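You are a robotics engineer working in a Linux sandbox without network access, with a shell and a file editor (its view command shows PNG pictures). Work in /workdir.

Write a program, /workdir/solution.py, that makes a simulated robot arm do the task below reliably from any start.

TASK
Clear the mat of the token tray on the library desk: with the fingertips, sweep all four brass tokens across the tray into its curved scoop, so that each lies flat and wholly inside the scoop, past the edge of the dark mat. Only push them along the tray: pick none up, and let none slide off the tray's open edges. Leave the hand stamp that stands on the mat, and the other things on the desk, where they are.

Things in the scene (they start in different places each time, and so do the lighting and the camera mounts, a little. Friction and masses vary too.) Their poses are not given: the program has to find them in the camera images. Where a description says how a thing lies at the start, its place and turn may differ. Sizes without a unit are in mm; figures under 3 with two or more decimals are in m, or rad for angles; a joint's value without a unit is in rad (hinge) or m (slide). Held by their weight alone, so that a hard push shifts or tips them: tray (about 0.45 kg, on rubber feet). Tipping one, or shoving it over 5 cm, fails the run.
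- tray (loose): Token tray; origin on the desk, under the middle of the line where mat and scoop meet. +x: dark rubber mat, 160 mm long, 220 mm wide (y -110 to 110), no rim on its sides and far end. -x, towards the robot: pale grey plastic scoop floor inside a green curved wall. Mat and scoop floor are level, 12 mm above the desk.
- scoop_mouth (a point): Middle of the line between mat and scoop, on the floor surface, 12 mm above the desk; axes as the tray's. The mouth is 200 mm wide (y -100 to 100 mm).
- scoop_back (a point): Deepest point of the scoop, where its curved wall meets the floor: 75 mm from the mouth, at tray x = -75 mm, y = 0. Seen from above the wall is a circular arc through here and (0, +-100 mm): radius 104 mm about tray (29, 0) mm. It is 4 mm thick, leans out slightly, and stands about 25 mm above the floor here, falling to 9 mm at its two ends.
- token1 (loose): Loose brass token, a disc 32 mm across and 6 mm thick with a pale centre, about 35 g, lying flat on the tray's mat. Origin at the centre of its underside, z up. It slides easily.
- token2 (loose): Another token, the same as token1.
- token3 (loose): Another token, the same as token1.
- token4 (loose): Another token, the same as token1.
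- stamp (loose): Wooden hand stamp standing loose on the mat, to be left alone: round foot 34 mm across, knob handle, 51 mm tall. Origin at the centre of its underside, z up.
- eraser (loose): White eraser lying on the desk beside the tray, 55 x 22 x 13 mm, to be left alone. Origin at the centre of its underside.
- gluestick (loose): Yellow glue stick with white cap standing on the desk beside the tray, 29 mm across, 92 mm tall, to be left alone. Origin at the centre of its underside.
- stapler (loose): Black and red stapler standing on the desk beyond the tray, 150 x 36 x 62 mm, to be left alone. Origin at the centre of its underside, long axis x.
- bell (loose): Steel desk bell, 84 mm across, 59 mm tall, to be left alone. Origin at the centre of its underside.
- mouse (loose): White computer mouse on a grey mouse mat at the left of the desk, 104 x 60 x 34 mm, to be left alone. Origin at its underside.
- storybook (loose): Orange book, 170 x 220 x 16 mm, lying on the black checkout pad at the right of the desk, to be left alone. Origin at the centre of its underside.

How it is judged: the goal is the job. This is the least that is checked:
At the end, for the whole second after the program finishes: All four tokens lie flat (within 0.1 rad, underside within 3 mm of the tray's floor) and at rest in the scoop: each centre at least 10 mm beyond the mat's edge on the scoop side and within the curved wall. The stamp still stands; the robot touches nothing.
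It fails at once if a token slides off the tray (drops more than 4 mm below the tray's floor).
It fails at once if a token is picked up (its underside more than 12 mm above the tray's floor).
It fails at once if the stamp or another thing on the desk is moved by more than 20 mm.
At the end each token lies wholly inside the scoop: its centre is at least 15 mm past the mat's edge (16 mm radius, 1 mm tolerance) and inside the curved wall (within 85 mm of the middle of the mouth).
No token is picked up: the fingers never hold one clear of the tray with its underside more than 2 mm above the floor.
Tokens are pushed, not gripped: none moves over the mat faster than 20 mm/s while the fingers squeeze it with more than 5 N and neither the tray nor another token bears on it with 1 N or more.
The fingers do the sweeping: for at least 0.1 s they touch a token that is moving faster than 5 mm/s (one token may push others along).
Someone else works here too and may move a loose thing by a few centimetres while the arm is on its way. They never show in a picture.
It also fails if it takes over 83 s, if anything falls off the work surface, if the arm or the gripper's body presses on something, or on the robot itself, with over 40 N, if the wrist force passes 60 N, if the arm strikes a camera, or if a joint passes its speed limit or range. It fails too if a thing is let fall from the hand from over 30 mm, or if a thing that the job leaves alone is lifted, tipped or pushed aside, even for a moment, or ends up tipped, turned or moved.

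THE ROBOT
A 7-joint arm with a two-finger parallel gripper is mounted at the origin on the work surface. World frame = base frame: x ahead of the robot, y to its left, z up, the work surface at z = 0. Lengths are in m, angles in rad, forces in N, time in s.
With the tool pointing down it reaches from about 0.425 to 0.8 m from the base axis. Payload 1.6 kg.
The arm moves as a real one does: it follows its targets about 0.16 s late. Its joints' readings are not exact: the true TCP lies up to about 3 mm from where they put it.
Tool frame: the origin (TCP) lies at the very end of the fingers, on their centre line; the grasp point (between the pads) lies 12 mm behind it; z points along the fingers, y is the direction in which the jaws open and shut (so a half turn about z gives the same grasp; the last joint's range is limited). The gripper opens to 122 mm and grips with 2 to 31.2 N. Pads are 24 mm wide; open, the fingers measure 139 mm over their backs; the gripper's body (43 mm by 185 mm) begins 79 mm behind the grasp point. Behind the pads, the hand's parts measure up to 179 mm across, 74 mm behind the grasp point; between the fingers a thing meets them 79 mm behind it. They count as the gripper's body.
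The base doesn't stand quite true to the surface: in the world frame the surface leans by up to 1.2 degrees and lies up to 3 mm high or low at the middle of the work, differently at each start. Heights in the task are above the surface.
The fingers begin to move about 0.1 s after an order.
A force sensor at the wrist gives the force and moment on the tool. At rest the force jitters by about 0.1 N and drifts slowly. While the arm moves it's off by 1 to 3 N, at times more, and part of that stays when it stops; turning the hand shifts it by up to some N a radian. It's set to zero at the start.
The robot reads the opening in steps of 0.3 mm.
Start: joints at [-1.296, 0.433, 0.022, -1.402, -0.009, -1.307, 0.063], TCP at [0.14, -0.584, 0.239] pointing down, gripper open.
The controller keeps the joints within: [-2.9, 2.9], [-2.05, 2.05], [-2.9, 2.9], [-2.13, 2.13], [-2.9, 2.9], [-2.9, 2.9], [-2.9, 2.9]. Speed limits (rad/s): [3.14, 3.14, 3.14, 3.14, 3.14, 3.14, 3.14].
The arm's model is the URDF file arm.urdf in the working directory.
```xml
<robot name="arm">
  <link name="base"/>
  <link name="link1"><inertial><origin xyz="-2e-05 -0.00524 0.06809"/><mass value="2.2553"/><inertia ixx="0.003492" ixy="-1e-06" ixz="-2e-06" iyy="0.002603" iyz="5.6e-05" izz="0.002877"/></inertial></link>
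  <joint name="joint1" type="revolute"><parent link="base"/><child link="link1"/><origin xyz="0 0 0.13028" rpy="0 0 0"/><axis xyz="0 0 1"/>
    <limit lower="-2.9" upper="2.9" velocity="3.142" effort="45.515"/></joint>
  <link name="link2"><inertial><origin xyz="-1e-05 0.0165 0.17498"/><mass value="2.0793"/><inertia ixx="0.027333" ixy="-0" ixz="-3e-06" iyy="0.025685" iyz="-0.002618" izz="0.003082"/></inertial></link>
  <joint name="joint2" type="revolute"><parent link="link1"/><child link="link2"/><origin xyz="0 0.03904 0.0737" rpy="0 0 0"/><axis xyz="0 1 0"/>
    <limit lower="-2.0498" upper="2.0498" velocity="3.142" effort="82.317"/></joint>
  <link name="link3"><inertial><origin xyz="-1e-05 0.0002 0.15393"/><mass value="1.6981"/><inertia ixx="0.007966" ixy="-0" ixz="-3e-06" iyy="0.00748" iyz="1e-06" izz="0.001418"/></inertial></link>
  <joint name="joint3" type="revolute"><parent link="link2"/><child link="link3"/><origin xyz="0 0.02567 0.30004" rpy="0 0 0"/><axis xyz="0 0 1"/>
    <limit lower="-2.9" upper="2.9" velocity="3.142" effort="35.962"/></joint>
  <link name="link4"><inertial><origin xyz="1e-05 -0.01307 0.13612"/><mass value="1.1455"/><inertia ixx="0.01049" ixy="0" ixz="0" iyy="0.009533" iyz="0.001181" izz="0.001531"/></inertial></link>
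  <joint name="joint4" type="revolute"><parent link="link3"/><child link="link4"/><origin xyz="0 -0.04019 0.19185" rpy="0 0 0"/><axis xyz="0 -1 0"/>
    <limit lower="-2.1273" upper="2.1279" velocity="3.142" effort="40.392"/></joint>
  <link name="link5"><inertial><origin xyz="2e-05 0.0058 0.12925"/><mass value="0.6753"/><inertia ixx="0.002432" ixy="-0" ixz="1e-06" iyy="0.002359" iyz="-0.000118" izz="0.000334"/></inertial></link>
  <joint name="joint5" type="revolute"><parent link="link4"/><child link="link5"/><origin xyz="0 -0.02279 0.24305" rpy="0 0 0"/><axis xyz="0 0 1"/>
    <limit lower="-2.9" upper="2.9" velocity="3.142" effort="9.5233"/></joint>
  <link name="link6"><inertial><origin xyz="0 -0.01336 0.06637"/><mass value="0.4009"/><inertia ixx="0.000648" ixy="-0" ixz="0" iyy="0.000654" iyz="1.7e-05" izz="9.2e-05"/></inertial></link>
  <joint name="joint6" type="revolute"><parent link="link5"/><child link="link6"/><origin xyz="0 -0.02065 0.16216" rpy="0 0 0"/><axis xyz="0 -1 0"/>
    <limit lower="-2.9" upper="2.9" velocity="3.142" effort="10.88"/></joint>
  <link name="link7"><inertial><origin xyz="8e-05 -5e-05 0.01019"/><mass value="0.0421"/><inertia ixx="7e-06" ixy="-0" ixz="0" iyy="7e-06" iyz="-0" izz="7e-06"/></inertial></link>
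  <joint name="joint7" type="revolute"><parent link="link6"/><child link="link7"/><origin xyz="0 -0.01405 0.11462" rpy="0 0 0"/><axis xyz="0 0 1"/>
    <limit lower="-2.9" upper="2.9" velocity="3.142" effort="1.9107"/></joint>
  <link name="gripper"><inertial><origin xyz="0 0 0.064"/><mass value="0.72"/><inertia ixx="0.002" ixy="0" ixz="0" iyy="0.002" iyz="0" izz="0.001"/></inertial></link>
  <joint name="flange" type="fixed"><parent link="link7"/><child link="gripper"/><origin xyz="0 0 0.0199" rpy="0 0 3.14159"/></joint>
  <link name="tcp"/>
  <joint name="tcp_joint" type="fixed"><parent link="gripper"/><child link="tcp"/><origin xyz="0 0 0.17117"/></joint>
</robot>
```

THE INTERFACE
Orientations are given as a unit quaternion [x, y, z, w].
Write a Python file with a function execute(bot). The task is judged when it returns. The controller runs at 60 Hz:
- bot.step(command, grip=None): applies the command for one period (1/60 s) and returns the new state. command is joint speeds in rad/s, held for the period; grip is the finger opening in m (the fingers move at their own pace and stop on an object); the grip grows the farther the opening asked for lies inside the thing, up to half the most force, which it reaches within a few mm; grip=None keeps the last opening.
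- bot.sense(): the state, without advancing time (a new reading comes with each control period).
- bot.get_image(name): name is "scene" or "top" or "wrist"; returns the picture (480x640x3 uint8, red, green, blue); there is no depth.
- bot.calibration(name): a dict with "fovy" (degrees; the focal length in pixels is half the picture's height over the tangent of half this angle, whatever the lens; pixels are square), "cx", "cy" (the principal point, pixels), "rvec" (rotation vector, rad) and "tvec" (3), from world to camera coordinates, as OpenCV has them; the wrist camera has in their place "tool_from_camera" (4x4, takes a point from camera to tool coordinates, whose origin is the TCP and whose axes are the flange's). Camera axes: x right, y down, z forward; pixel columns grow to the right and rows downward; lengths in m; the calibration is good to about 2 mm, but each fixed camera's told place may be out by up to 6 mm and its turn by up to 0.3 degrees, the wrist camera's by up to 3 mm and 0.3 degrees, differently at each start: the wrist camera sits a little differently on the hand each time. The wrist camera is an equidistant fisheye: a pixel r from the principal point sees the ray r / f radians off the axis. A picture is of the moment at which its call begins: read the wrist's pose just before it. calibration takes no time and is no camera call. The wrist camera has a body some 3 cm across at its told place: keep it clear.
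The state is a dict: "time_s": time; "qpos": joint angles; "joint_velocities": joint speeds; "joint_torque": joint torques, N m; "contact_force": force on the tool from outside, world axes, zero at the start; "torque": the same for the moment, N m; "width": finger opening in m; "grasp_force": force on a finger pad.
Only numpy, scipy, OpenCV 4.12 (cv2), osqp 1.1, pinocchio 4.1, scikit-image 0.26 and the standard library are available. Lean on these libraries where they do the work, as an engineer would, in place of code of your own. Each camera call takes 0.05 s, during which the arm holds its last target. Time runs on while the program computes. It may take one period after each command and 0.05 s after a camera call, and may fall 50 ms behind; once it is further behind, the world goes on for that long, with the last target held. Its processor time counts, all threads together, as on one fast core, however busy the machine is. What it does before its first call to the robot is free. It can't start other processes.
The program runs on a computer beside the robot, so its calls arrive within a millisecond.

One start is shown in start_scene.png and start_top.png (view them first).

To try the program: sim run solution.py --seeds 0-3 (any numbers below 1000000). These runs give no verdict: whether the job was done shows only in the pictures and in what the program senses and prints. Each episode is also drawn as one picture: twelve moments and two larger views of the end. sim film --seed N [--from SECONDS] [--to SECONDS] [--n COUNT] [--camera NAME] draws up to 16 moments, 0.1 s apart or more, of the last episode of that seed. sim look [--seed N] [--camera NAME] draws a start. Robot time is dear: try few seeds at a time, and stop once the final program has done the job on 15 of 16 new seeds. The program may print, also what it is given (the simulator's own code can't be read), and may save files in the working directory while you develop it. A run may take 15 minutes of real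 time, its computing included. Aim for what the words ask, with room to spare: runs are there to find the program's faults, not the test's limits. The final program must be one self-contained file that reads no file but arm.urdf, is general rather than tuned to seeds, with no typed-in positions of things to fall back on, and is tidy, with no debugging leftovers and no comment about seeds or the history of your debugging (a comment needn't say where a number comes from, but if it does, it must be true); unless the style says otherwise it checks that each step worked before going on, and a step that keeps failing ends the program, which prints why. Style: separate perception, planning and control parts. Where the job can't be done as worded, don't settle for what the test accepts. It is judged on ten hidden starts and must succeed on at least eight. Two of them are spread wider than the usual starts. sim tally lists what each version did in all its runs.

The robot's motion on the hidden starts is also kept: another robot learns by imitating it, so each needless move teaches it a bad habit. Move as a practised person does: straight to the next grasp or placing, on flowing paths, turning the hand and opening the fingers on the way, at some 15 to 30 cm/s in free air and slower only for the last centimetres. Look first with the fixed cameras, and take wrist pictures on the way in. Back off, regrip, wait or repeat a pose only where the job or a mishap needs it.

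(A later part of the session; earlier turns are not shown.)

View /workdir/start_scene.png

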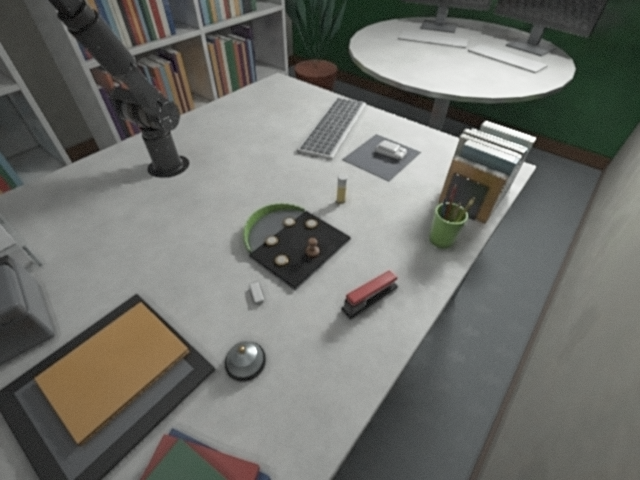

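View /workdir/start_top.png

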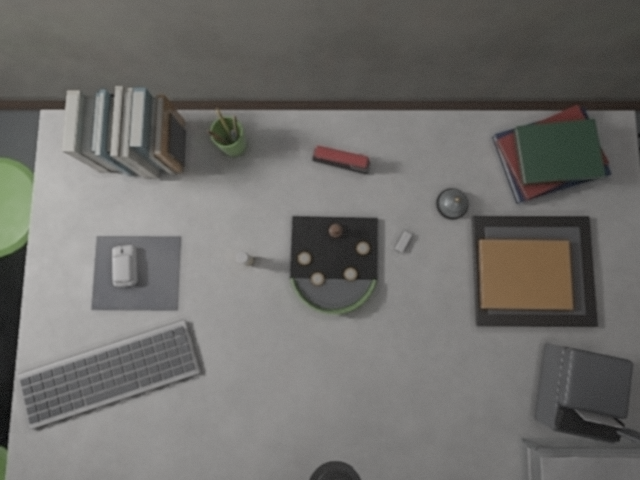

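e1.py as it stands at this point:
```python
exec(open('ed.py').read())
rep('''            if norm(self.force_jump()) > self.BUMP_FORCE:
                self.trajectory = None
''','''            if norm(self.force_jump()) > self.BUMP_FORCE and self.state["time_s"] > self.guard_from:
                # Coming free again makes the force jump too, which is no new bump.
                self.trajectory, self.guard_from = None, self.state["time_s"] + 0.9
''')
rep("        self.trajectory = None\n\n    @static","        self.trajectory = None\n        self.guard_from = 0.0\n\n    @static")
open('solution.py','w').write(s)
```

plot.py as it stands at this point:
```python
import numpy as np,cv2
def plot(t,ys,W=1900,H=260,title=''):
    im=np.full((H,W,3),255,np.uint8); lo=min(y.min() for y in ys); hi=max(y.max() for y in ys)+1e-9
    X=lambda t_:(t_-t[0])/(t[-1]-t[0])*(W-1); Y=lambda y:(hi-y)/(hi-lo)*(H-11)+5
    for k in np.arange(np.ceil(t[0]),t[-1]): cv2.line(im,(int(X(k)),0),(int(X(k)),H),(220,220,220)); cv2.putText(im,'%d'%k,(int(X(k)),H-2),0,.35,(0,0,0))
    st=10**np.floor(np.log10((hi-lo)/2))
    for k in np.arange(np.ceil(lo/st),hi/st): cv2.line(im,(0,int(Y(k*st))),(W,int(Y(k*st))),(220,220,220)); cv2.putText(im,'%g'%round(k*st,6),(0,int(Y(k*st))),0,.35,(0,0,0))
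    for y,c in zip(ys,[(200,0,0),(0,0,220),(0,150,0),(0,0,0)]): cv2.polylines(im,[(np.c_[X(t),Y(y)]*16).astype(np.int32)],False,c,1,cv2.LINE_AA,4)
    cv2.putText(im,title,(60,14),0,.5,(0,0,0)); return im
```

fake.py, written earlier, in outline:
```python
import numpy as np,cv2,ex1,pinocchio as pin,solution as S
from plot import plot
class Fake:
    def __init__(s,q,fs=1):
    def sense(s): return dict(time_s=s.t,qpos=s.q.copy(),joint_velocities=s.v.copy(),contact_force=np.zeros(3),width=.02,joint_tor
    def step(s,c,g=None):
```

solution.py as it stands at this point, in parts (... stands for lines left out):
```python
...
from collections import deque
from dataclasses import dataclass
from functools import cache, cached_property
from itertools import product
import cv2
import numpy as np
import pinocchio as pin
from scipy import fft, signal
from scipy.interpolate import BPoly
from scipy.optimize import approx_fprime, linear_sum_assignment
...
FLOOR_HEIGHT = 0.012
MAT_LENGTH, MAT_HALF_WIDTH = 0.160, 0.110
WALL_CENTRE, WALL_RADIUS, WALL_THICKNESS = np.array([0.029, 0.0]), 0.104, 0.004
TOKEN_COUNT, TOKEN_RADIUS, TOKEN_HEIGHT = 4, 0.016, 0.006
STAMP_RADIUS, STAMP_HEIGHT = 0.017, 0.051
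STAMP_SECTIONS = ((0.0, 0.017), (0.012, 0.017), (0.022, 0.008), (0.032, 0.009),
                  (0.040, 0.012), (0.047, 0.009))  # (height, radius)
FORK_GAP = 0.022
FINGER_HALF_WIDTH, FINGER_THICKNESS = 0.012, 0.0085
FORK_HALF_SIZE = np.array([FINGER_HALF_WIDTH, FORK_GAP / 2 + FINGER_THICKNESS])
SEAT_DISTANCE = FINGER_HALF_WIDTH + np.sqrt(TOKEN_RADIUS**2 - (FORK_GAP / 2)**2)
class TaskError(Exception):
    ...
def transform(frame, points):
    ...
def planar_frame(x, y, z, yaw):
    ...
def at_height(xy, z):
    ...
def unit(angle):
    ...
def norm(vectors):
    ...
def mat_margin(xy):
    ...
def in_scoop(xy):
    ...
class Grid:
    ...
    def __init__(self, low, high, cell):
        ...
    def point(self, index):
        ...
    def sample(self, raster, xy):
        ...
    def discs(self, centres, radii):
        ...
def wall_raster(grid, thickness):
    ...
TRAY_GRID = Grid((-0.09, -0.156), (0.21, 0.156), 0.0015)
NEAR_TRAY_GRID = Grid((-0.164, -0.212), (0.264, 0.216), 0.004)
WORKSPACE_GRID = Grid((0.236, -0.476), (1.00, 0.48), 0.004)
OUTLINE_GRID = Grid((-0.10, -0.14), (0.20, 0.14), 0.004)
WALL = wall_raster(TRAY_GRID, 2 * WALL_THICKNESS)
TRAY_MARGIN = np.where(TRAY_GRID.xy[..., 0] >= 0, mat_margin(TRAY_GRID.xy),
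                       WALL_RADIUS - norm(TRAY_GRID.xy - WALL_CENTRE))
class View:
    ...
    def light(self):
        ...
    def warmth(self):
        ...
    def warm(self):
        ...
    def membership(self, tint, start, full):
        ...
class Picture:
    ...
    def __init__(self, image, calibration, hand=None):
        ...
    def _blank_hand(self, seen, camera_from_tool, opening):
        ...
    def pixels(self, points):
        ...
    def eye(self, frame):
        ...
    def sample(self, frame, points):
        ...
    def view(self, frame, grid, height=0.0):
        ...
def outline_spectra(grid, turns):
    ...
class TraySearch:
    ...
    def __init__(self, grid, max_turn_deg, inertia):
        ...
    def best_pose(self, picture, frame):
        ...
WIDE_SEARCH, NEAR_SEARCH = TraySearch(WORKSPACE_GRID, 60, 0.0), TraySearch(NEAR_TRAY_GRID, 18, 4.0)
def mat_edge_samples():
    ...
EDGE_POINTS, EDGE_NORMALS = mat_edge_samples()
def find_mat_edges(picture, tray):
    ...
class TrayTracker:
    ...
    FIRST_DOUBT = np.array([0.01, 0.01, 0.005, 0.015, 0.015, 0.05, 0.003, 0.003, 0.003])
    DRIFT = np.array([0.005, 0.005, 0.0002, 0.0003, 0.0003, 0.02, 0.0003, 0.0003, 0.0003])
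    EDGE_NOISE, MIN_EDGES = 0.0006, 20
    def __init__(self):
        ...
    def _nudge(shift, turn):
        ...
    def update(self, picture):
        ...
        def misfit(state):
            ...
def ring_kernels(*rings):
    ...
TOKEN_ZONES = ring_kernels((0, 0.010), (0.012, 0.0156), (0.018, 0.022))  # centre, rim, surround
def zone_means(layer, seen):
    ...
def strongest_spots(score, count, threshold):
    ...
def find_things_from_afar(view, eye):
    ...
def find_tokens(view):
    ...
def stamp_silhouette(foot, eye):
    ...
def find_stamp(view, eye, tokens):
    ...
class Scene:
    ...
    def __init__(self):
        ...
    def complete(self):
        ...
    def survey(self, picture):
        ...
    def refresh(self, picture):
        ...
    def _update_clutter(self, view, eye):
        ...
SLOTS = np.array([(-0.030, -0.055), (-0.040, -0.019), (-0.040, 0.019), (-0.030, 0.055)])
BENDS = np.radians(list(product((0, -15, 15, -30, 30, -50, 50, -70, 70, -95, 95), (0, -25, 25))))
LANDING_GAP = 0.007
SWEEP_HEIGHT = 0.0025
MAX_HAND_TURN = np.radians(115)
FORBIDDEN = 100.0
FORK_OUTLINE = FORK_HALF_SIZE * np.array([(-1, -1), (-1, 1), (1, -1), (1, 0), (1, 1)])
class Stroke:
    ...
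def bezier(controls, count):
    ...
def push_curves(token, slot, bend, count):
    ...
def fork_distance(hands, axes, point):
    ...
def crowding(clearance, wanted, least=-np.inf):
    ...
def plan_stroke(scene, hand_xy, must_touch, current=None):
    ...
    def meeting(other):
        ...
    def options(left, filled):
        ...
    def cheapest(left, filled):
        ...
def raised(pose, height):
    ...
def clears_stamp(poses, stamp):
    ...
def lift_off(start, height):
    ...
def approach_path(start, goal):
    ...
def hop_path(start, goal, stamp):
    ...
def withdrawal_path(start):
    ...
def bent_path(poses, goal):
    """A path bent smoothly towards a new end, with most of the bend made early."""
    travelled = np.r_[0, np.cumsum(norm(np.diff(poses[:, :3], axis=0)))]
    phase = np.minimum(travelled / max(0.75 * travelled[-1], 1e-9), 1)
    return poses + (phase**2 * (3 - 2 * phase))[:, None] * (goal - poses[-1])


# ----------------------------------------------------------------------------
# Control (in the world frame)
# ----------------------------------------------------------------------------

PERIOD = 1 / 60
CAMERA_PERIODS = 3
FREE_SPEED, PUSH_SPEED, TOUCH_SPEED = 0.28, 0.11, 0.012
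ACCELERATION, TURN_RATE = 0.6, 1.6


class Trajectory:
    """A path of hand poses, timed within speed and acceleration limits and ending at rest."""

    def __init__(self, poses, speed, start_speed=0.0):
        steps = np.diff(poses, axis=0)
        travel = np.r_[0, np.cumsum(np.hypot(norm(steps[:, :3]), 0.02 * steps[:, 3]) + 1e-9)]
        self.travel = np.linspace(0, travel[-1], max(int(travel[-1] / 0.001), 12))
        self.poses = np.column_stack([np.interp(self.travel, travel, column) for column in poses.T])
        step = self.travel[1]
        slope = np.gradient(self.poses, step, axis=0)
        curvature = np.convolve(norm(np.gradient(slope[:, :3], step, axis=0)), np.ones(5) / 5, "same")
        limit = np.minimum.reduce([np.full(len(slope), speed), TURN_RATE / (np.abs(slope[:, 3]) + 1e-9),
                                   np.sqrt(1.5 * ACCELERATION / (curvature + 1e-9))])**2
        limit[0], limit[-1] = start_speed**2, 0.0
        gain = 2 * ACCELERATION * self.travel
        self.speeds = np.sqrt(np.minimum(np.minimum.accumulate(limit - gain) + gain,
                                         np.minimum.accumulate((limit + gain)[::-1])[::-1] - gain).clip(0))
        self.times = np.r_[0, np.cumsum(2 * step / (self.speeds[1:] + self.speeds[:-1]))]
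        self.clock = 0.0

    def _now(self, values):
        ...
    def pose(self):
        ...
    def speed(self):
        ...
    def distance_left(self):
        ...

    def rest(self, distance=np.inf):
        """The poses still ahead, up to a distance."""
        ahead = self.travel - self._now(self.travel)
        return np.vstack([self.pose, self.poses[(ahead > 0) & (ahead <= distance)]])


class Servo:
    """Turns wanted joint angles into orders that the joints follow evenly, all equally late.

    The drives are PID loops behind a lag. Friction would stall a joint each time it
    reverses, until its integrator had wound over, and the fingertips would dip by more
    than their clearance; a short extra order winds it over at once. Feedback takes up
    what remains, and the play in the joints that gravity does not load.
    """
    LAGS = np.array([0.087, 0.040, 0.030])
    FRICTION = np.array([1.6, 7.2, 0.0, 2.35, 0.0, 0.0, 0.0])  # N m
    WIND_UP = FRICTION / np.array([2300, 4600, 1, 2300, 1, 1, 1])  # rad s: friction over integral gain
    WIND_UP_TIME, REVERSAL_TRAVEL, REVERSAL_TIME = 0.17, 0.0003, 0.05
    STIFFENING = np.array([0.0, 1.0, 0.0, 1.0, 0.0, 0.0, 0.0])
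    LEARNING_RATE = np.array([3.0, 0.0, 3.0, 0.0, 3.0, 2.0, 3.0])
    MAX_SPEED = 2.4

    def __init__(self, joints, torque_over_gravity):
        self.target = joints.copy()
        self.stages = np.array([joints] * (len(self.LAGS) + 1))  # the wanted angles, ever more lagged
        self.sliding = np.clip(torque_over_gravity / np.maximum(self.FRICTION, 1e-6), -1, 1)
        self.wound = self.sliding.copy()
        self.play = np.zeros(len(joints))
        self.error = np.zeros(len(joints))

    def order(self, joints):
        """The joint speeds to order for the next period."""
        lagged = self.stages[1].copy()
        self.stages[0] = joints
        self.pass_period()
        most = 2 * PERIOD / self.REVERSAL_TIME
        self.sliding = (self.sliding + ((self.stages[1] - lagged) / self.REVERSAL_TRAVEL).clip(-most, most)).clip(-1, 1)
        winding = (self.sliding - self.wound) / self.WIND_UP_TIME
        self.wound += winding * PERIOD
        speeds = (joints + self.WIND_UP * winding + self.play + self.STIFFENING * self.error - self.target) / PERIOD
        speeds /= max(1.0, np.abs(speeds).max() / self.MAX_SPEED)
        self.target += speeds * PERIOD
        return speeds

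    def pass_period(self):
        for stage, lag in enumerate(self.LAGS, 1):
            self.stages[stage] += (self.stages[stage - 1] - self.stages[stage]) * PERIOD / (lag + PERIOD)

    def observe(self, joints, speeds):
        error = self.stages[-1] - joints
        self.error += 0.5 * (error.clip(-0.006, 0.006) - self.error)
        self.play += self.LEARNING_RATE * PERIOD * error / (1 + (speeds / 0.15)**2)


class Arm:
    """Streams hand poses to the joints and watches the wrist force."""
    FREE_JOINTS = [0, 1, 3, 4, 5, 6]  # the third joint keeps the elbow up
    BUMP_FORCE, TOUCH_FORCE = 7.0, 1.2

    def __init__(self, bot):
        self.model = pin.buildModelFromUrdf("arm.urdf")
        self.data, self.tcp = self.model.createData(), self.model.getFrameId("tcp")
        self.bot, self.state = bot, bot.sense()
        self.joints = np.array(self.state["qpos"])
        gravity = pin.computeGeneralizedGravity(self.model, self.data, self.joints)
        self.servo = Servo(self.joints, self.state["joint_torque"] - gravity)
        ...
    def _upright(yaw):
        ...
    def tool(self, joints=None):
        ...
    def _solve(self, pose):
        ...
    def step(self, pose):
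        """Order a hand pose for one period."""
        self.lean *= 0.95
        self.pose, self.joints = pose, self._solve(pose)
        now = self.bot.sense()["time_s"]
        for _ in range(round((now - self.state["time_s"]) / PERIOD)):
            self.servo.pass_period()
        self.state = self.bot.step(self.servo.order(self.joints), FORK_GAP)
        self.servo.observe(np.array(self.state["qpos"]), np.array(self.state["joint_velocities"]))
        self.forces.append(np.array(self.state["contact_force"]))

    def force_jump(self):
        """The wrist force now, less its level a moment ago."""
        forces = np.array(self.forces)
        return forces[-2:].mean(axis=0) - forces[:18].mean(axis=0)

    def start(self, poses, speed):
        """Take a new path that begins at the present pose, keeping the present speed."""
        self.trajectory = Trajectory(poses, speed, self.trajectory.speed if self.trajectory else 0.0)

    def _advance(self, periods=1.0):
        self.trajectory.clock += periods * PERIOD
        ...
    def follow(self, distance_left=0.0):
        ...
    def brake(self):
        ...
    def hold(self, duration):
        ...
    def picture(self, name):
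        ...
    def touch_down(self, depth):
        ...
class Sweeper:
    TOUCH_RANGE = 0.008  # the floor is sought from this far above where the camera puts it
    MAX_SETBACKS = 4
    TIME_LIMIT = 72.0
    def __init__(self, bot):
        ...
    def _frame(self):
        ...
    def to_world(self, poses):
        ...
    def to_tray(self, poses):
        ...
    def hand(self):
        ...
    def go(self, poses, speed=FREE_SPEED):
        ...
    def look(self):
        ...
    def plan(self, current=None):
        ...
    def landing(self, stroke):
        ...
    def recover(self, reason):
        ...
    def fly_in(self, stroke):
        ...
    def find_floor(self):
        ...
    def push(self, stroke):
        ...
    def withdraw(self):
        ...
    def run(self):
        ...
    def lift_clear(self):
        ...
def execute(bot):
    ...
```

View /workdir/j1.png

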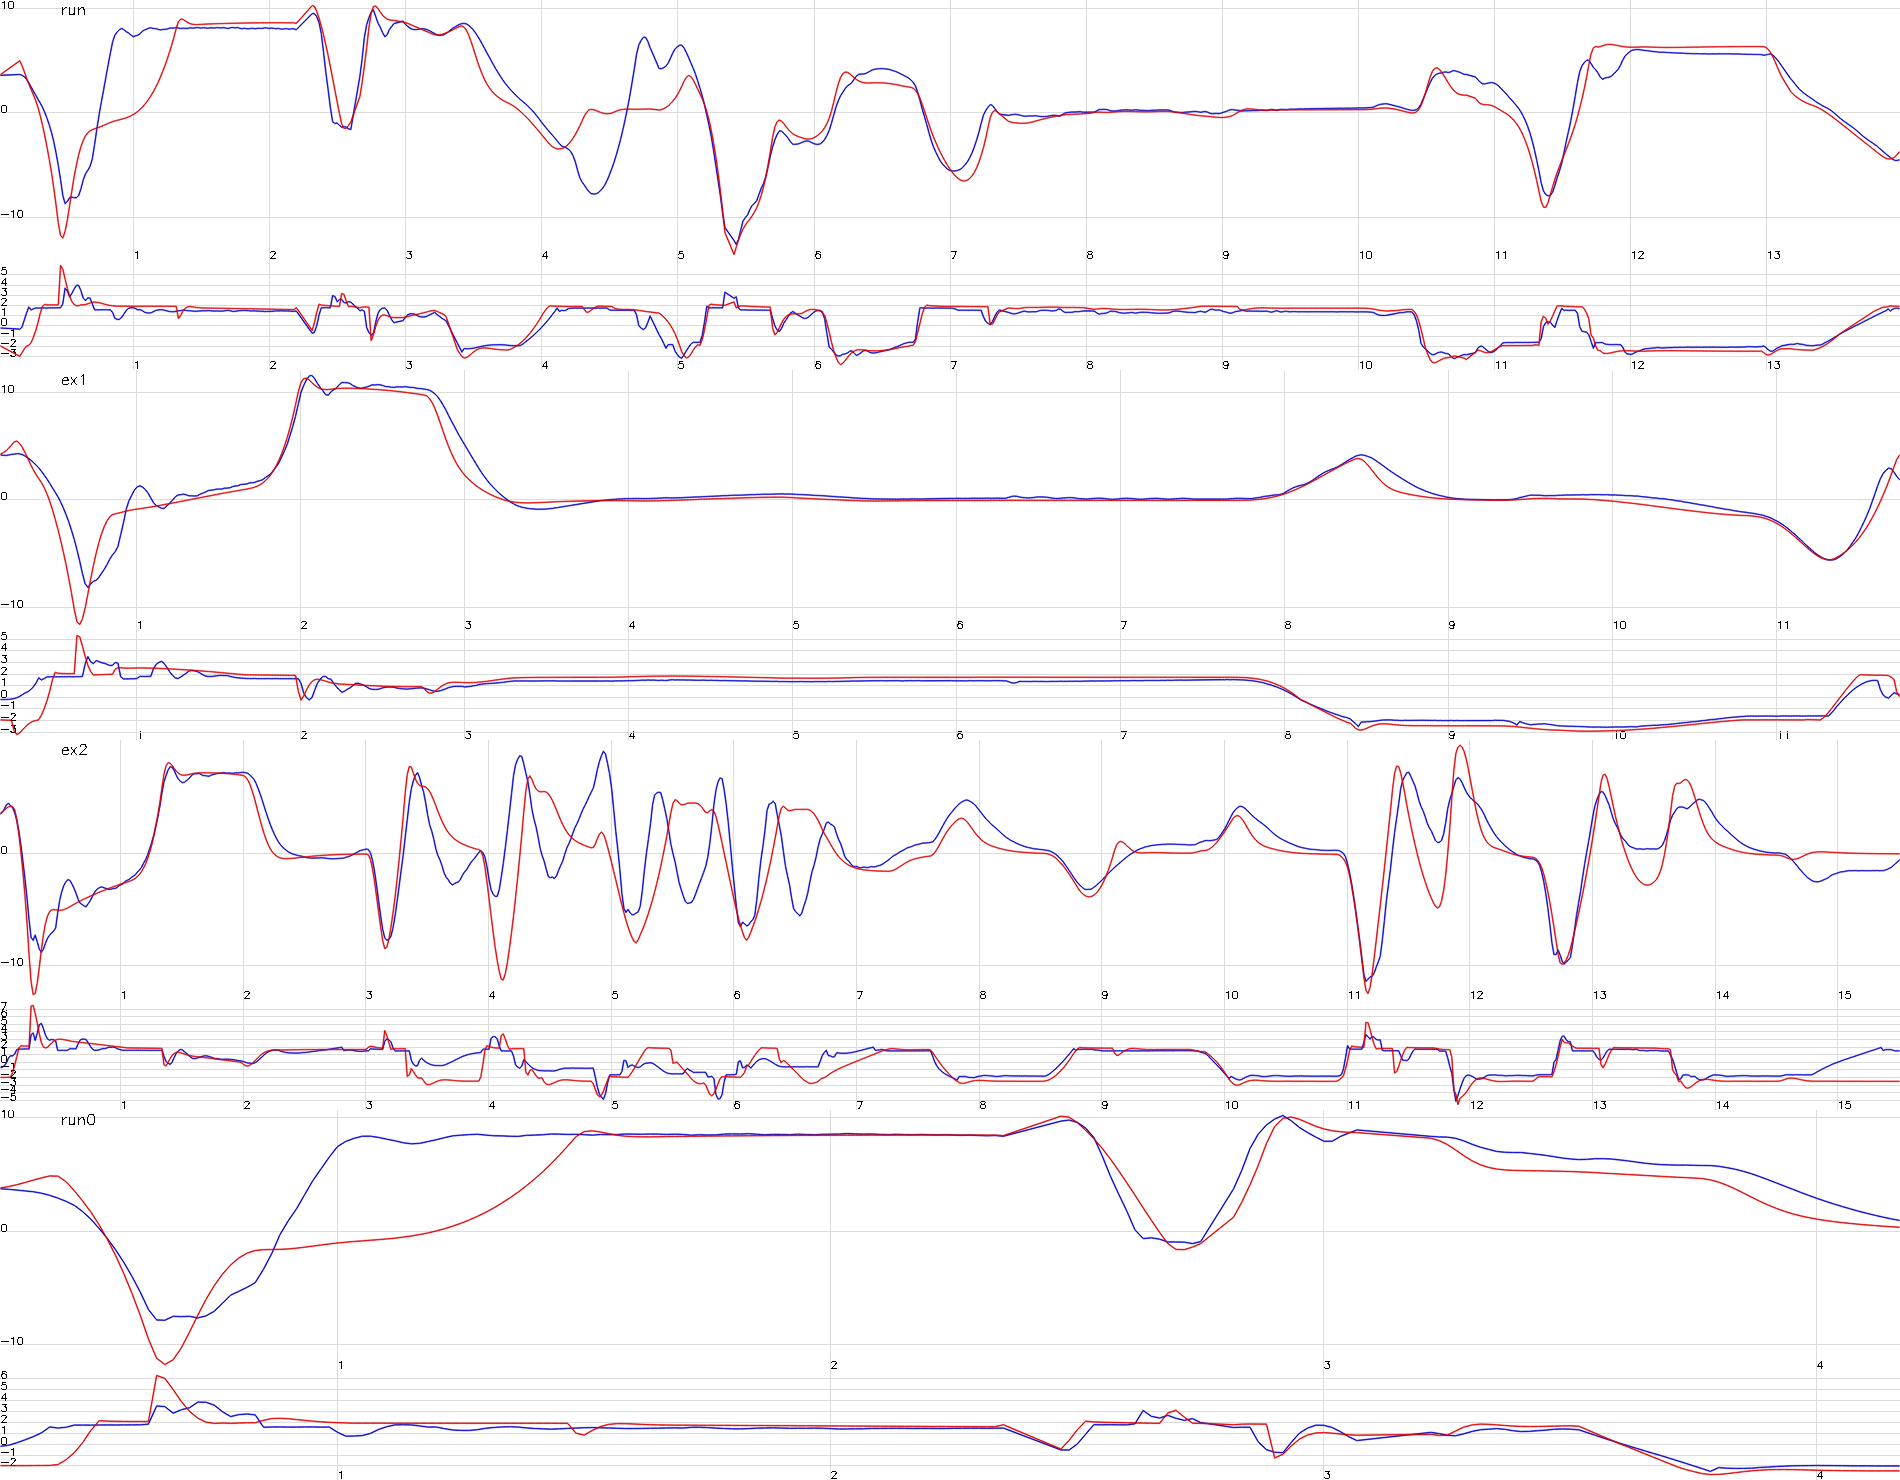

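```bash
cd /workdir; cat > e1.py <<'E'
exec(open('ed.py').read())
between("class Servo:","class Arm:",'''class Servo:
    """Turns wanted joint angles into orders that the joints follow evenly, all equally late.

    The drives are PID loops behind a lag, and stop integrating while any joint moves fast.
    Friction stalls a joint each time it reverses, which would dip the fingertips by more than
    their clearance. So each reversal adds an extra order that overcomes the friction at once,
    and that fades as the drive's integrator takes over.
    """
    START = np.array([-1.296, 0.433, 0.022, -1.402, -0.009, -1.307, 0.063])
    LAGS = np.array([0.087, 0.040, 0.030])
    FRICTION = np.array([1.7, 7.3, 0.0, 2.35, 0.0, 0.0, 0.0])  # N m
    FRICTION_ANGLE = FRICTION / np.array([850, 1200, 1, 560, 1, 1, 1])  # over the drives' stiffness
    INTEGRAL_TIME, INTEGRATING_BELOW = 0.24, 0.3  # s, rad/s
    REVERSAL_TRAVEL, REVERSAL_TIME = 0.0003, 0.05
    FEEDBACK = np.array([0.0, 1.0, 0.0, 1.0, 0.0, 0.0, 0.0])
    STAND_IN = np.array([1.0, 1.0, 0.0, 1.0, 0.0, 0.0, 0.0])  # integral action while the drives have none
    MAX_SPEED = 2.4

    def __init__(self, joints, torque_over_gravity):
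        # The drives aim at the start angles, though the joints may rest anywhere within their play.
        self.target = self.START.copy() if np.allclose(joints, self.START, rtol=0, atol=0.012) else joints.copy()
        self.stages = np.array([joints] * (len(self.LAGS) + 1))  # the wanted angles, ever more lagged
        self.sliding = np.clip(torque_over_gravity / np.maximum(self.FRICTION, 1e-6), -1, 1)
        self.extra = np.zeros(len(joints))
        self.error = np.zeros(len(joints))

    def pass_period(self):
        before = self.stages.copy()
        for stage, lag in enumerate(self.LAGS, 1):
            self.stages[stage] += (self.stages[stage - 1] - self.stages[stage]) * PERIOD / (lag + PERIOD)
        travel = self.stages - before
        if np.abs(travel[-2]).max() < self.INTEGRATING_BELOW * PERIOD:
            self.extra -= self.extra * PERIOD / self.INTEGRAL_TIME
        else:
            self.extra += self.STAND_IN * self.error * PERIOD / self.INTEGRAL_TIME
        most = 2 * PERIOD / self.REVERSAL_TIME
        sliding = np.clip(self.sliding + np.clip(travel[1] / self.REVERSAL_TRAVEL, -most, most), -1, 1)
        self.extra += self.FRICTION_ANGLE * (sliding - self.sliding)
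        self.sliding = sliding

    def order(self, joints):
        """The joint speeds to order for the next period."""
        self.stages[0] = joints
        self.pass_period()
        speeds = (joints + self.extra + self.FEEDBACK * self.error - self.target) / PERIOD
        speeds = speeds.clip(-self.MAX_SPEED, self.MAX_SPEED)
        self.target += speeds * PERIOD
        return speeds

    def observe(self, joints):
        self.error += 0.5 * (np.clip(self.stages[-1] - joints, -0.01, 0.01) - self.error)


''')
rep('self.servo.observe(np.array(self.state["qpos"]), np.array(self.state["joint_velocities"]))','self.servo.observe(self.state["qpos"])')
rep("def __init__(self, poses, speed, start_speed=0.0):",'def __init__(self, poses, speed, start_speed=0.0, creep=0.0):')
rep("np.minimum.reduce([np.full(len(slope), speed), TURN_RATE / (np.abs(slope[:, 3]) + 1e-9),","np.minimum.reduce([np.where(self.travel < creep, CREEP_SPEED, speed),\n                                   TURN_RATE / (np.abs(slope[:, 3]) + 1e-9),")
rep("limits and ending at rest.\"\"\"","limits and ending at rest.\n\n    Its first `creep` metres are taken slowly.\n    \"\"\"")
rep("FREE_SPEED, PUSH_SPEED, TOUCH_SPEED = 0.28, 0.11, 0.012","FREE_SPEED, PUSH_SPEED, CREEP_SPEED, TOUCH_SPEED = 0.28, 0.10, 0.022, 0.012")
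rep("def start(self, poses, speed):","def start(self, poses, speed, creep=0.0):")
rep("if self.trajectory else 0.0)","if self.trajectory else 0.0, creep)")
rep("travel[-1] / 0.001","travel[-1] / 0.0005")
rep('np.ones(5) / 5','np.ones(9) / 9')
open('solution.py','w').write(s)
E
python3 e1.py; cat > fake.py <<'E'
import numpy as np,cv2,ex1,pinocchio as pin,solution as S,itertools
from plot import plot
from multiprocessing import Pool
class Fake:
    def __init__(s,q,fs=1,g=.3):
        s.u=q.copy();s.a=q.copy();s.b=q.copy();s.c=q.copy();s.q=q.copy();s.m=q.copy();s.v=0*q;s.t=0;s.g=g;s.lv=0
        s.F=np.array([1.8,7.15*fs,0,2.35*fs,0,0,0]);s.I=s.F.copy();s.log=[];s.tau=s.I
        s.kp=np.array([800,1200,500,560,500,500,500.]);s.ki=s.kp*4.1;s.kd=s.kp*np.array([.055,.08,.06,.05,.06,.06,.06]);s.J=np.array([.12,1.2,.1,.2,.1,.1,.1])
    def sense(s): return dict(time_s=s.t,qpos=s.q.copy(),joint_velocities=s.v.copy(),contact_force=np.zeros(3),width=.02,joint_torque=s.tau+pin.computeGeneralizedGravity(ex1.m,ex1.d,s.q))
    def step(s,c,g=None):
        h=1/360
        for k in range(6):
            s.u+=c*h;s.a+=(s.u-s.a)*h/(.086+h);s.b+=(s.a-s.b)*h/(.042+h);dc=(s.b-s.c)/(.03+h);s.c+=dc*h
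            if np.abs(dc).max()<.3: s.I+=s.ki*(s.c-s.q)*h
            d=s.m[0]-s.q[0];pen=d-min(max(d,-.0045),.0045);fc=4000*pen+25*(s.v[0]-s.lv)*(pen!=0)
            f=s.v*s.J/h+s.kp*(s.c-s.m)+s.I+s.kd*dc;f[0]-=fc
            s.v=(f-f.clip(-s.F,s.F))/(s.J/h+s.kd);s.m+=s.v*h;s.q[1:]=s.m[1:]
            f=s.lv*1.1/h+fc+s.g;s.lv=(f-min(max(f,-.13),.13))/(1.1/h);s.q[0]+=s.lv*h
        s.t+=1/60;s.log.append(np.r_[s.t,ex1.fk(s.q)[:3,3],ex1.fk(s.arm.servo.stages[-1])[:3,3]]);return s.sense()
def trial(fs,g,seed):
    r=np.random.default_rng(seed)
    b=Fake(np.array([0,.47,0,-1.75,0,-.92,0.]),fs,g);a=b.arm=S.Arm(b);zs=[]
    for i in range(5):
        tok=r.uniform([0,-.08],[.12,.08]);_,hs,ys=S.push_curves(tok,S.SLOTS[np.clip(int(tok[1]/.04+2+r.normal()*.6),0,3)],S.BENDS[r.choice([0,0,0,3,6,9,12,16])],60)
        P=np.c_[hs+(.56,0),0*ys+.002,ys];a.start(S.hop_path(a.pose,P[0],np.array([9,9])),S.FREE_SPEED);a.follow()
        a.start(P,S.PUSH_SPEED,.005);n=len(b.log);a.follow()
        l=np.array(b.log[n:]);m=np.hypot(*(l[:,4:6]-P[0,:2]).T)>.005;m[:8]=0;e=(l[:,1:4]-l[:,4:7])*1e3;k=m.argmax()
        zs.append((l[:,3].min()*1e3,l[m,3].max()*1e3,(np.maximum.accumulate(l[m,3])-l[m,3]).max()*1e3,abs(e[0,1]),np.abs(e[k:k+8,1]).max(),np.abs(e[:,1]).max(),abs(e[-1,1])))
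    return zs,np.array(b.log)
def job(o):
    S.Servo.FEEDBACK[:]=o[0],o[3],0,o[3],0,0,0;S.Servo.STAND_IN[:]=o[1],o[4],0,o[4],0,0,0;S.Servo.FRICTION_ANGLE[0]=o[2]*.002
    z=np.vstack([trial(fs,g,i)[0] for i,(fs,g) in enumerate(((1,.3),(.9,0),(1.15,-.4),(1,.1),(1,-.2),(1.1,.5)))])
    return o,z.min(0)[0].round(1),z.max(0).round(1)[1:],z.mean(0).round(1)[1:]
if __name__=='__main__':
  for r in Pool(4).map(job,[(0,0,0,0,0),(0,0,1,0,1),(0,1,1,1,0),(.5,0,1,1,1),(.5,1,1,.5,.5),(1,0,1,1,.5),(0,.5,1,.5,1),(.3,.5,0,1.5,1)]): print(*r)
E
python3 fake.py
```

```text
(0, 0, 0, 0, 0) -0.3 [2.5 0.9 5.8 6.2 8.4 4.4] [1.9 0.1 2.2 2.  4.3 1. ]
(0, 0, 1, 0, 1) -0.7 [2.9 1.4 7.1 5.6 8.4 3. ] [2.5 0.2 2.5 1.6 4.  0.7]
(0, 1, 1, 1, 0) 0.2 [2.5 1.3 5.6 5.7 8.1 5.9] [2.2 0.3 3.  2.1 4.5 1.2]
(0.5, 0, 1, 1, 1) 0.2 [2.7 1.5 5.  5.7 7.3 3.8] [2.3 0.3 1.4 1.8 3.7 0.9]
(0.5, 1, 1, 0.5, 0.5) 0.0 [2.5 1.3 5.8 6.2 7.5 4.5] [2.3 0.2 1.7 2.1 4.4 1.3]
(1, 0, 1, 1, 0.5) 0.2 [2.6 1.4 5.6 6.8 7.7 6.3] [2.3 0.3 1.5 2.9 4.5 2. ]
(0, 0.5, 1, 0.5, 1) -0.0 [2.7 1.5 6.2 5.7 8.3 4.2] [2.4 0.2 3.2 1.8 4.4 1. ]
(0.3, 0.5, 0, 1.5, 1) -0.0 [2.7 1.3 5.4 6.  7.7 3.4] [2.4 0.6 1.9 1.9 4.1 0.9]
```

```bash
cd /workdir; cat > f2.py <<'E'
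from fake import *
S.Servo.FEEDBACK[0]=.4;S.Servo.STAND_IN[0]=0
o=[]
for i,(fs,g) in enumerate(((1,.3),(.9,0),(1.15,-.4),(1,.1))):
    z,l=trial(fs,g,i);o+=[plot(l[:,0],[1e3*l[:,3].clip(-1,.008),1e3*l[:,6].clip(-1,.008)],H=200),plot(l[:,0],[1e3*(l[:,2]-l[:,5])],H=120)]
cv2.imwrite('m.png',np.vstack(o))
E
python3 f2.py
```

View /workdir/m.png

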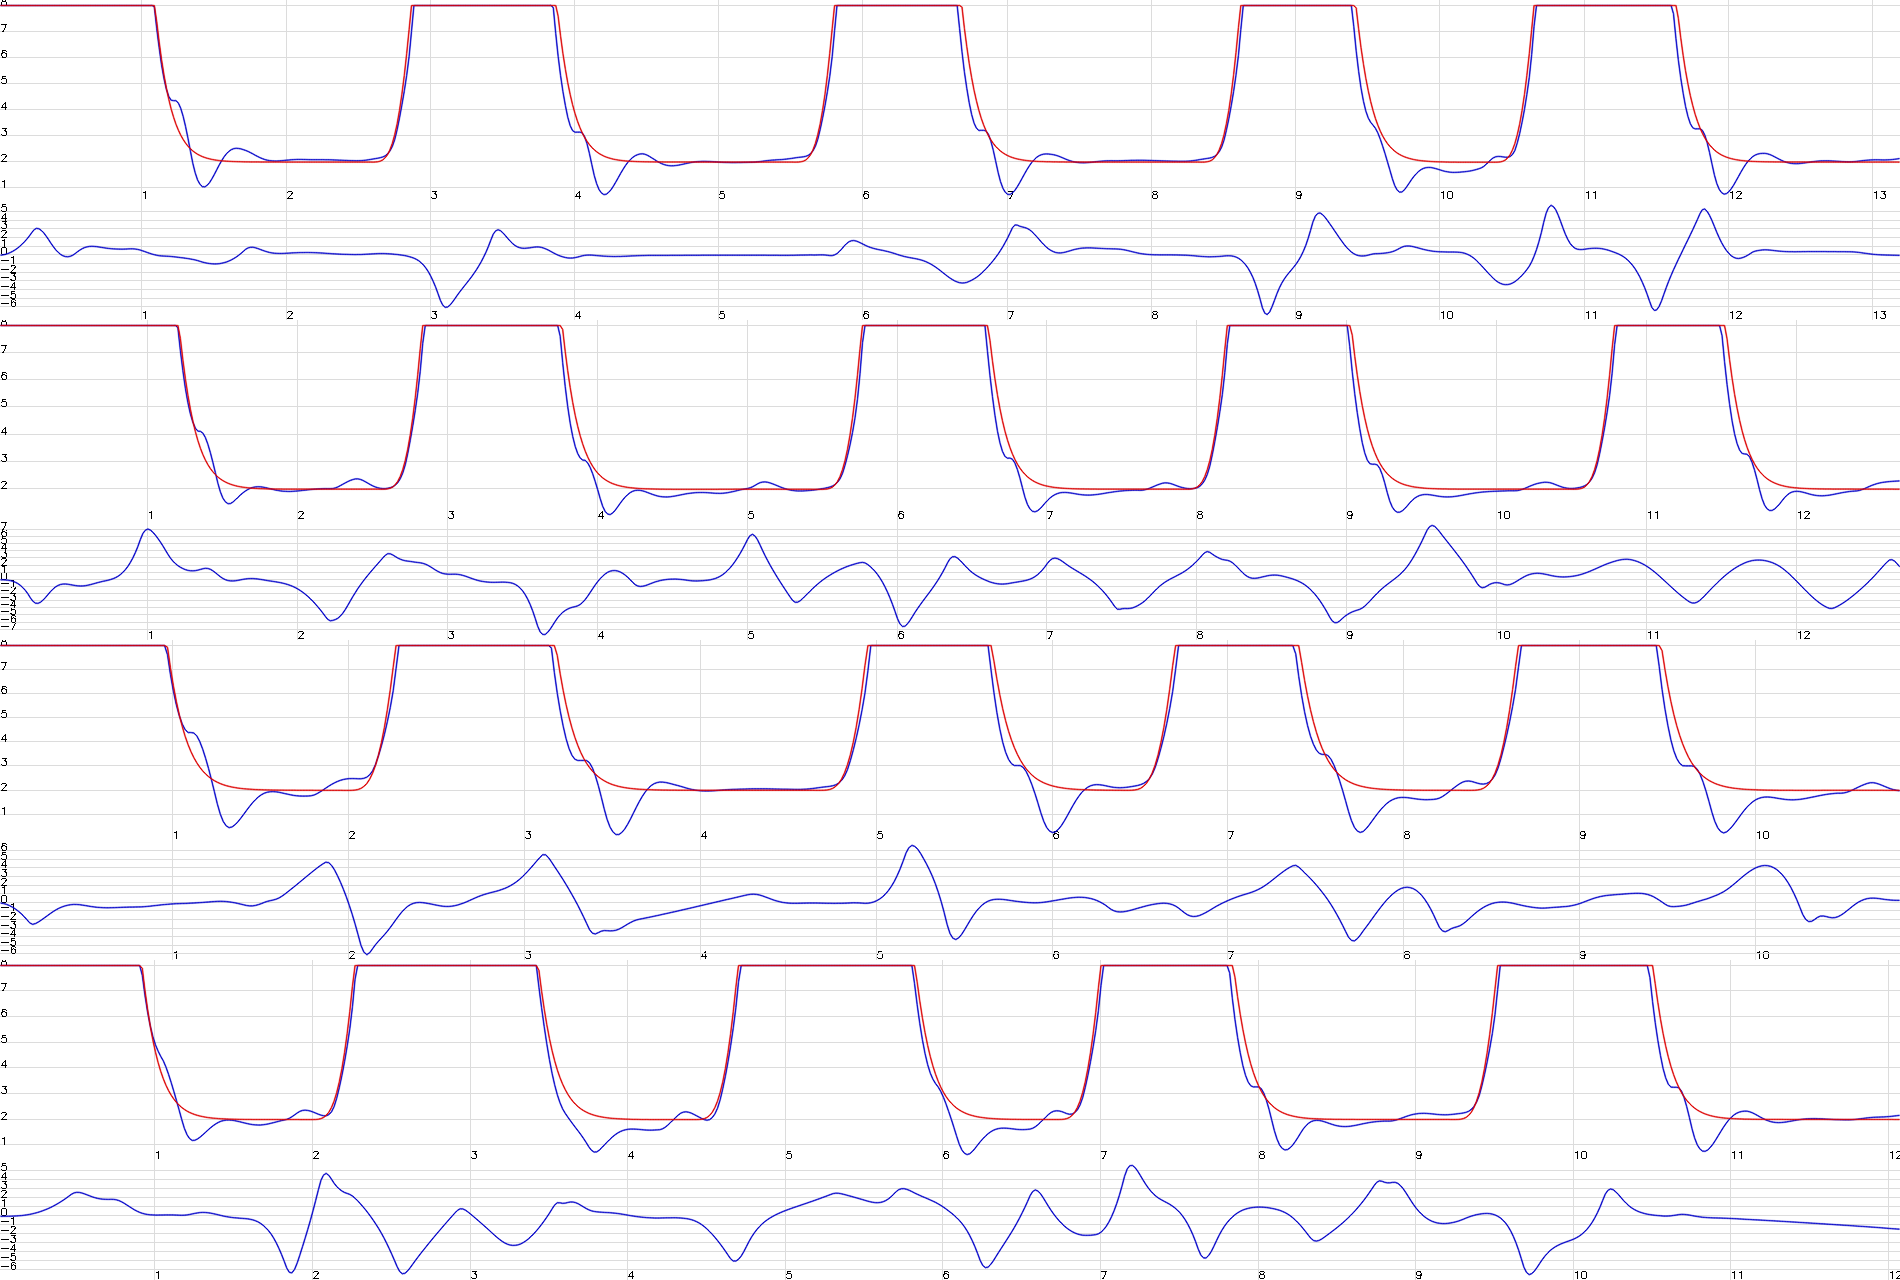

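```bash
cd /workdir; cat > e1.py <<'E'
exec(open('ed.py').read())
rep("np.clip(travel[1] / self.REVERSAL_TRAVEL, -most, most)","np.clip(ahead / self.REVERSAL_TRAVEL, -most, most)")
rep("        most = 2 * PERIOD","        ahead = self.EARLY * (before[0] - self.last) + (1 - self.EARLY) * travel[1]\n        self.last = before[0]\n        most = 2 * PERIOD")
rep("        self.extra = np.zeros","        self.last = joints\n        self.extra = np.zeros")
rep("    MAX_SPEED = 2.4","    MAX_SPEED = 2.4\n    EARLY = 0.0")
open('sol_t.py','w').write(s)
E
python3 e1.py; sed 's/solution as S/sol_t as S/' fake.py > fake_t.py; cat > f2.py <<'E'
from fake_t import *
A=S.Servo.FRICTION_ANGLE.copy()
def job(o):
    S.Servo.FEEDBACK[:]=.4,o[3],0,o[3],0,0,0;S.Servo.STAND_IN[:]=0,o[4],0,o[4],0,0,0;S.Servo.EARLY=o[0];S.Servo.REVERSAL_TRAVEL=o[1];S.Servo.FRICTION_ANGLE=A*o[2]
    z=np.vstack([trial(fs,g,i)[0] for i,(fs,g) in enumerate(((1,.3),(.9,0),(1.15,-.4)))])
    return o,z.min(0)[0].round(1),z.max(0).round(1)[1:],z.mean(0).round(1)
for r in Pool(4).map(job,list(itertools.product((0,.5,1),(1e-4,3e-4),(1,1.15),(.5,1),(.5,)))): print(*r)
E
python3 f2.py
```

```text
(0, 0.0001, 1, 0.5, 0.5) 0.1 [2.5 0.4 4.8 4.7 7.7 3. ] [0.7 2.3 0.2 1.7 1.9 3.9 0.8]
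(0, 0.0001, 1, 1, 0.5) 0.2 [2.5 0.5 4.8 4.7 7.7 3. ] [0.8 2.3 0.3 1.7 1.9 4.  0.9]
(0, 0.0001, 1.15, 0.5, 0.5) 0.4 [2.6 0.5 5.  4.8 7.6 3.2] [1.  2.3 0.2 1.8 1.9 3.9 1. ]
(0, 0.0001, 1.15, 1, 0.5) 0.7 [2.5 0.5 5.  4.8 7.6 3.2] [1.2 2.3 0.3 1.8 1.9 3.9 1. ]
(0, 0.0003, 1, 0.5, 0.5) 0.0 [2.5 0.4 4.9 4.8 7.6 3. ] [0.7 2.3 0.2 1.8 1.9 4.  0.8]
(0, 0.0003, 1, 1, 0.5) 0.2 [2.5 0.5 4.9 4.8 7.6 3. ] [0.8 2.3 0.3 1.8 1.9 4.  0.9]
(0, 0.0003, 1.15, 0.5, 0.5) 0.3 [2.6 0.5 5.1 4.9 7.5 3.3] [0.9 2.3 0.2 1.8 1.9 3.9 1. ]
(0, 0.0003, 1.15, 1, 0.5) 0.6 [2.6 0.5 5.1 4.9 7.5 3.3] [1.1 2.3 0.3 1.8 1.9 3.9 1. ]
(0.5, 0.0001, 1, 0.5, 0.5) -0.3 [2.4 1.5 4.7 4.6 7.7 2.7] [0.5 2.2 0.4 1.7 2.  3.9 0.9]
(0.5, 0.0001, 1, 1, 0.5) -0.3 [2.6 2.3 4.7 4.6 7.7 2.7] [0.4 2.3 0.7 1.7 2.  3.9 0.9]
(0.5, 0.0001, 1.15, 0.5, 0.5) 0.3 [2.5 0.9 4.8 4.7 7.7 2.9] [1.1 2.2 0.2 1.7 1.9 3.8 0.9]
(0.5, 0.0001, 1.15, 1, 0.5) 0.1 [2.6 1.7 4.8 4.7 7.7 2.9] [0.9 2.3 0.4 1.7 1.9 3.8 0.9]
(0.5, 0.0003, 1, 0.5, 0.5) -0.1 [2.4 1.  4.7 4.6 7.7 2.9] [0.7 2.2 0.3 1.7 1.9 3.9 0.9]
(0.5, 0.0003, 1, 1, 0.5) -0.1 [2.6 1.5 4.7 4.6 7.7 2.8] [0.6 2.3 0.5 1.7 1.9 3.9 0.9]
(0.5, 0.0003, 1.15, 0.5, 0.5) 0.4 [2.5 0.6 4.9 5.  7.5 3.2] [1.1 2.3 0.2 1.8 1.8 3.9 1.1]
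(0.5, 0.0003, 1.15, 1, 0.5) 0.4 [2.6 1.  4.9 5.  7.5 3.3] [1.1 2.3 0.3 1.8 1.8 3.9 1.1]
(1, 0.0001, 1, 0.5, 0.5) -1.0 [3.9 4.9 4.5 4.6 7.8 2.2] [-0.2  2.8  3.   1.6  2.1  3.8  0.8]
(1, 0.0001, 1, 1, 0.5) -2.2 [3.9 6.  4.5 4.6 7.8 2.2] [-1.   2.9  3.7  1.6  2.1  3.8  0.8]
(1, 0.0001, 1.15, 0.5, 0.5) -0.5 [4.1 4.6 4.6 4.7 7.8 2.4] [0.4 2.9 2.5 1.6 2.1 3.9 0.8]
(1, 0.0001, 1.15, 1, 0.5) -1.9 [4.1 5.9 4.6 4.6 7.8 2.4] [-0.6  3.   3.4  1.6  2.1  3.8  0.8]
(1, 0.0003, 1, 0.5, 0.5) -1.0 [3.9 4.9 4.6 4.7 7.8 2.7] [-0.2  2.8  3.   1.6  2.   3.8  0.9]
(1, 0.0003, 1, 1, 0.5) -2.2 [3.9 6.1 4.6 4.6 7.7 2.7] [-1.   2.9  3.7  1.6  2.   3.8  0.9]
(1, 0.0003, 1.15, 0.5, 0.5) -0.5 [4.1 4.6 4.7 4.7 7.7 2.5] [0.4 2.9 2.5 1.7 2.  3.7 0.8]
(1, 0.0003, 1.15, 1, 0.5) -1.9 [4.1 5.9 4.7 4.7 7.7 2.5] [-0.6  3.   3.4  1.6  2.   3.7  0.8]
```

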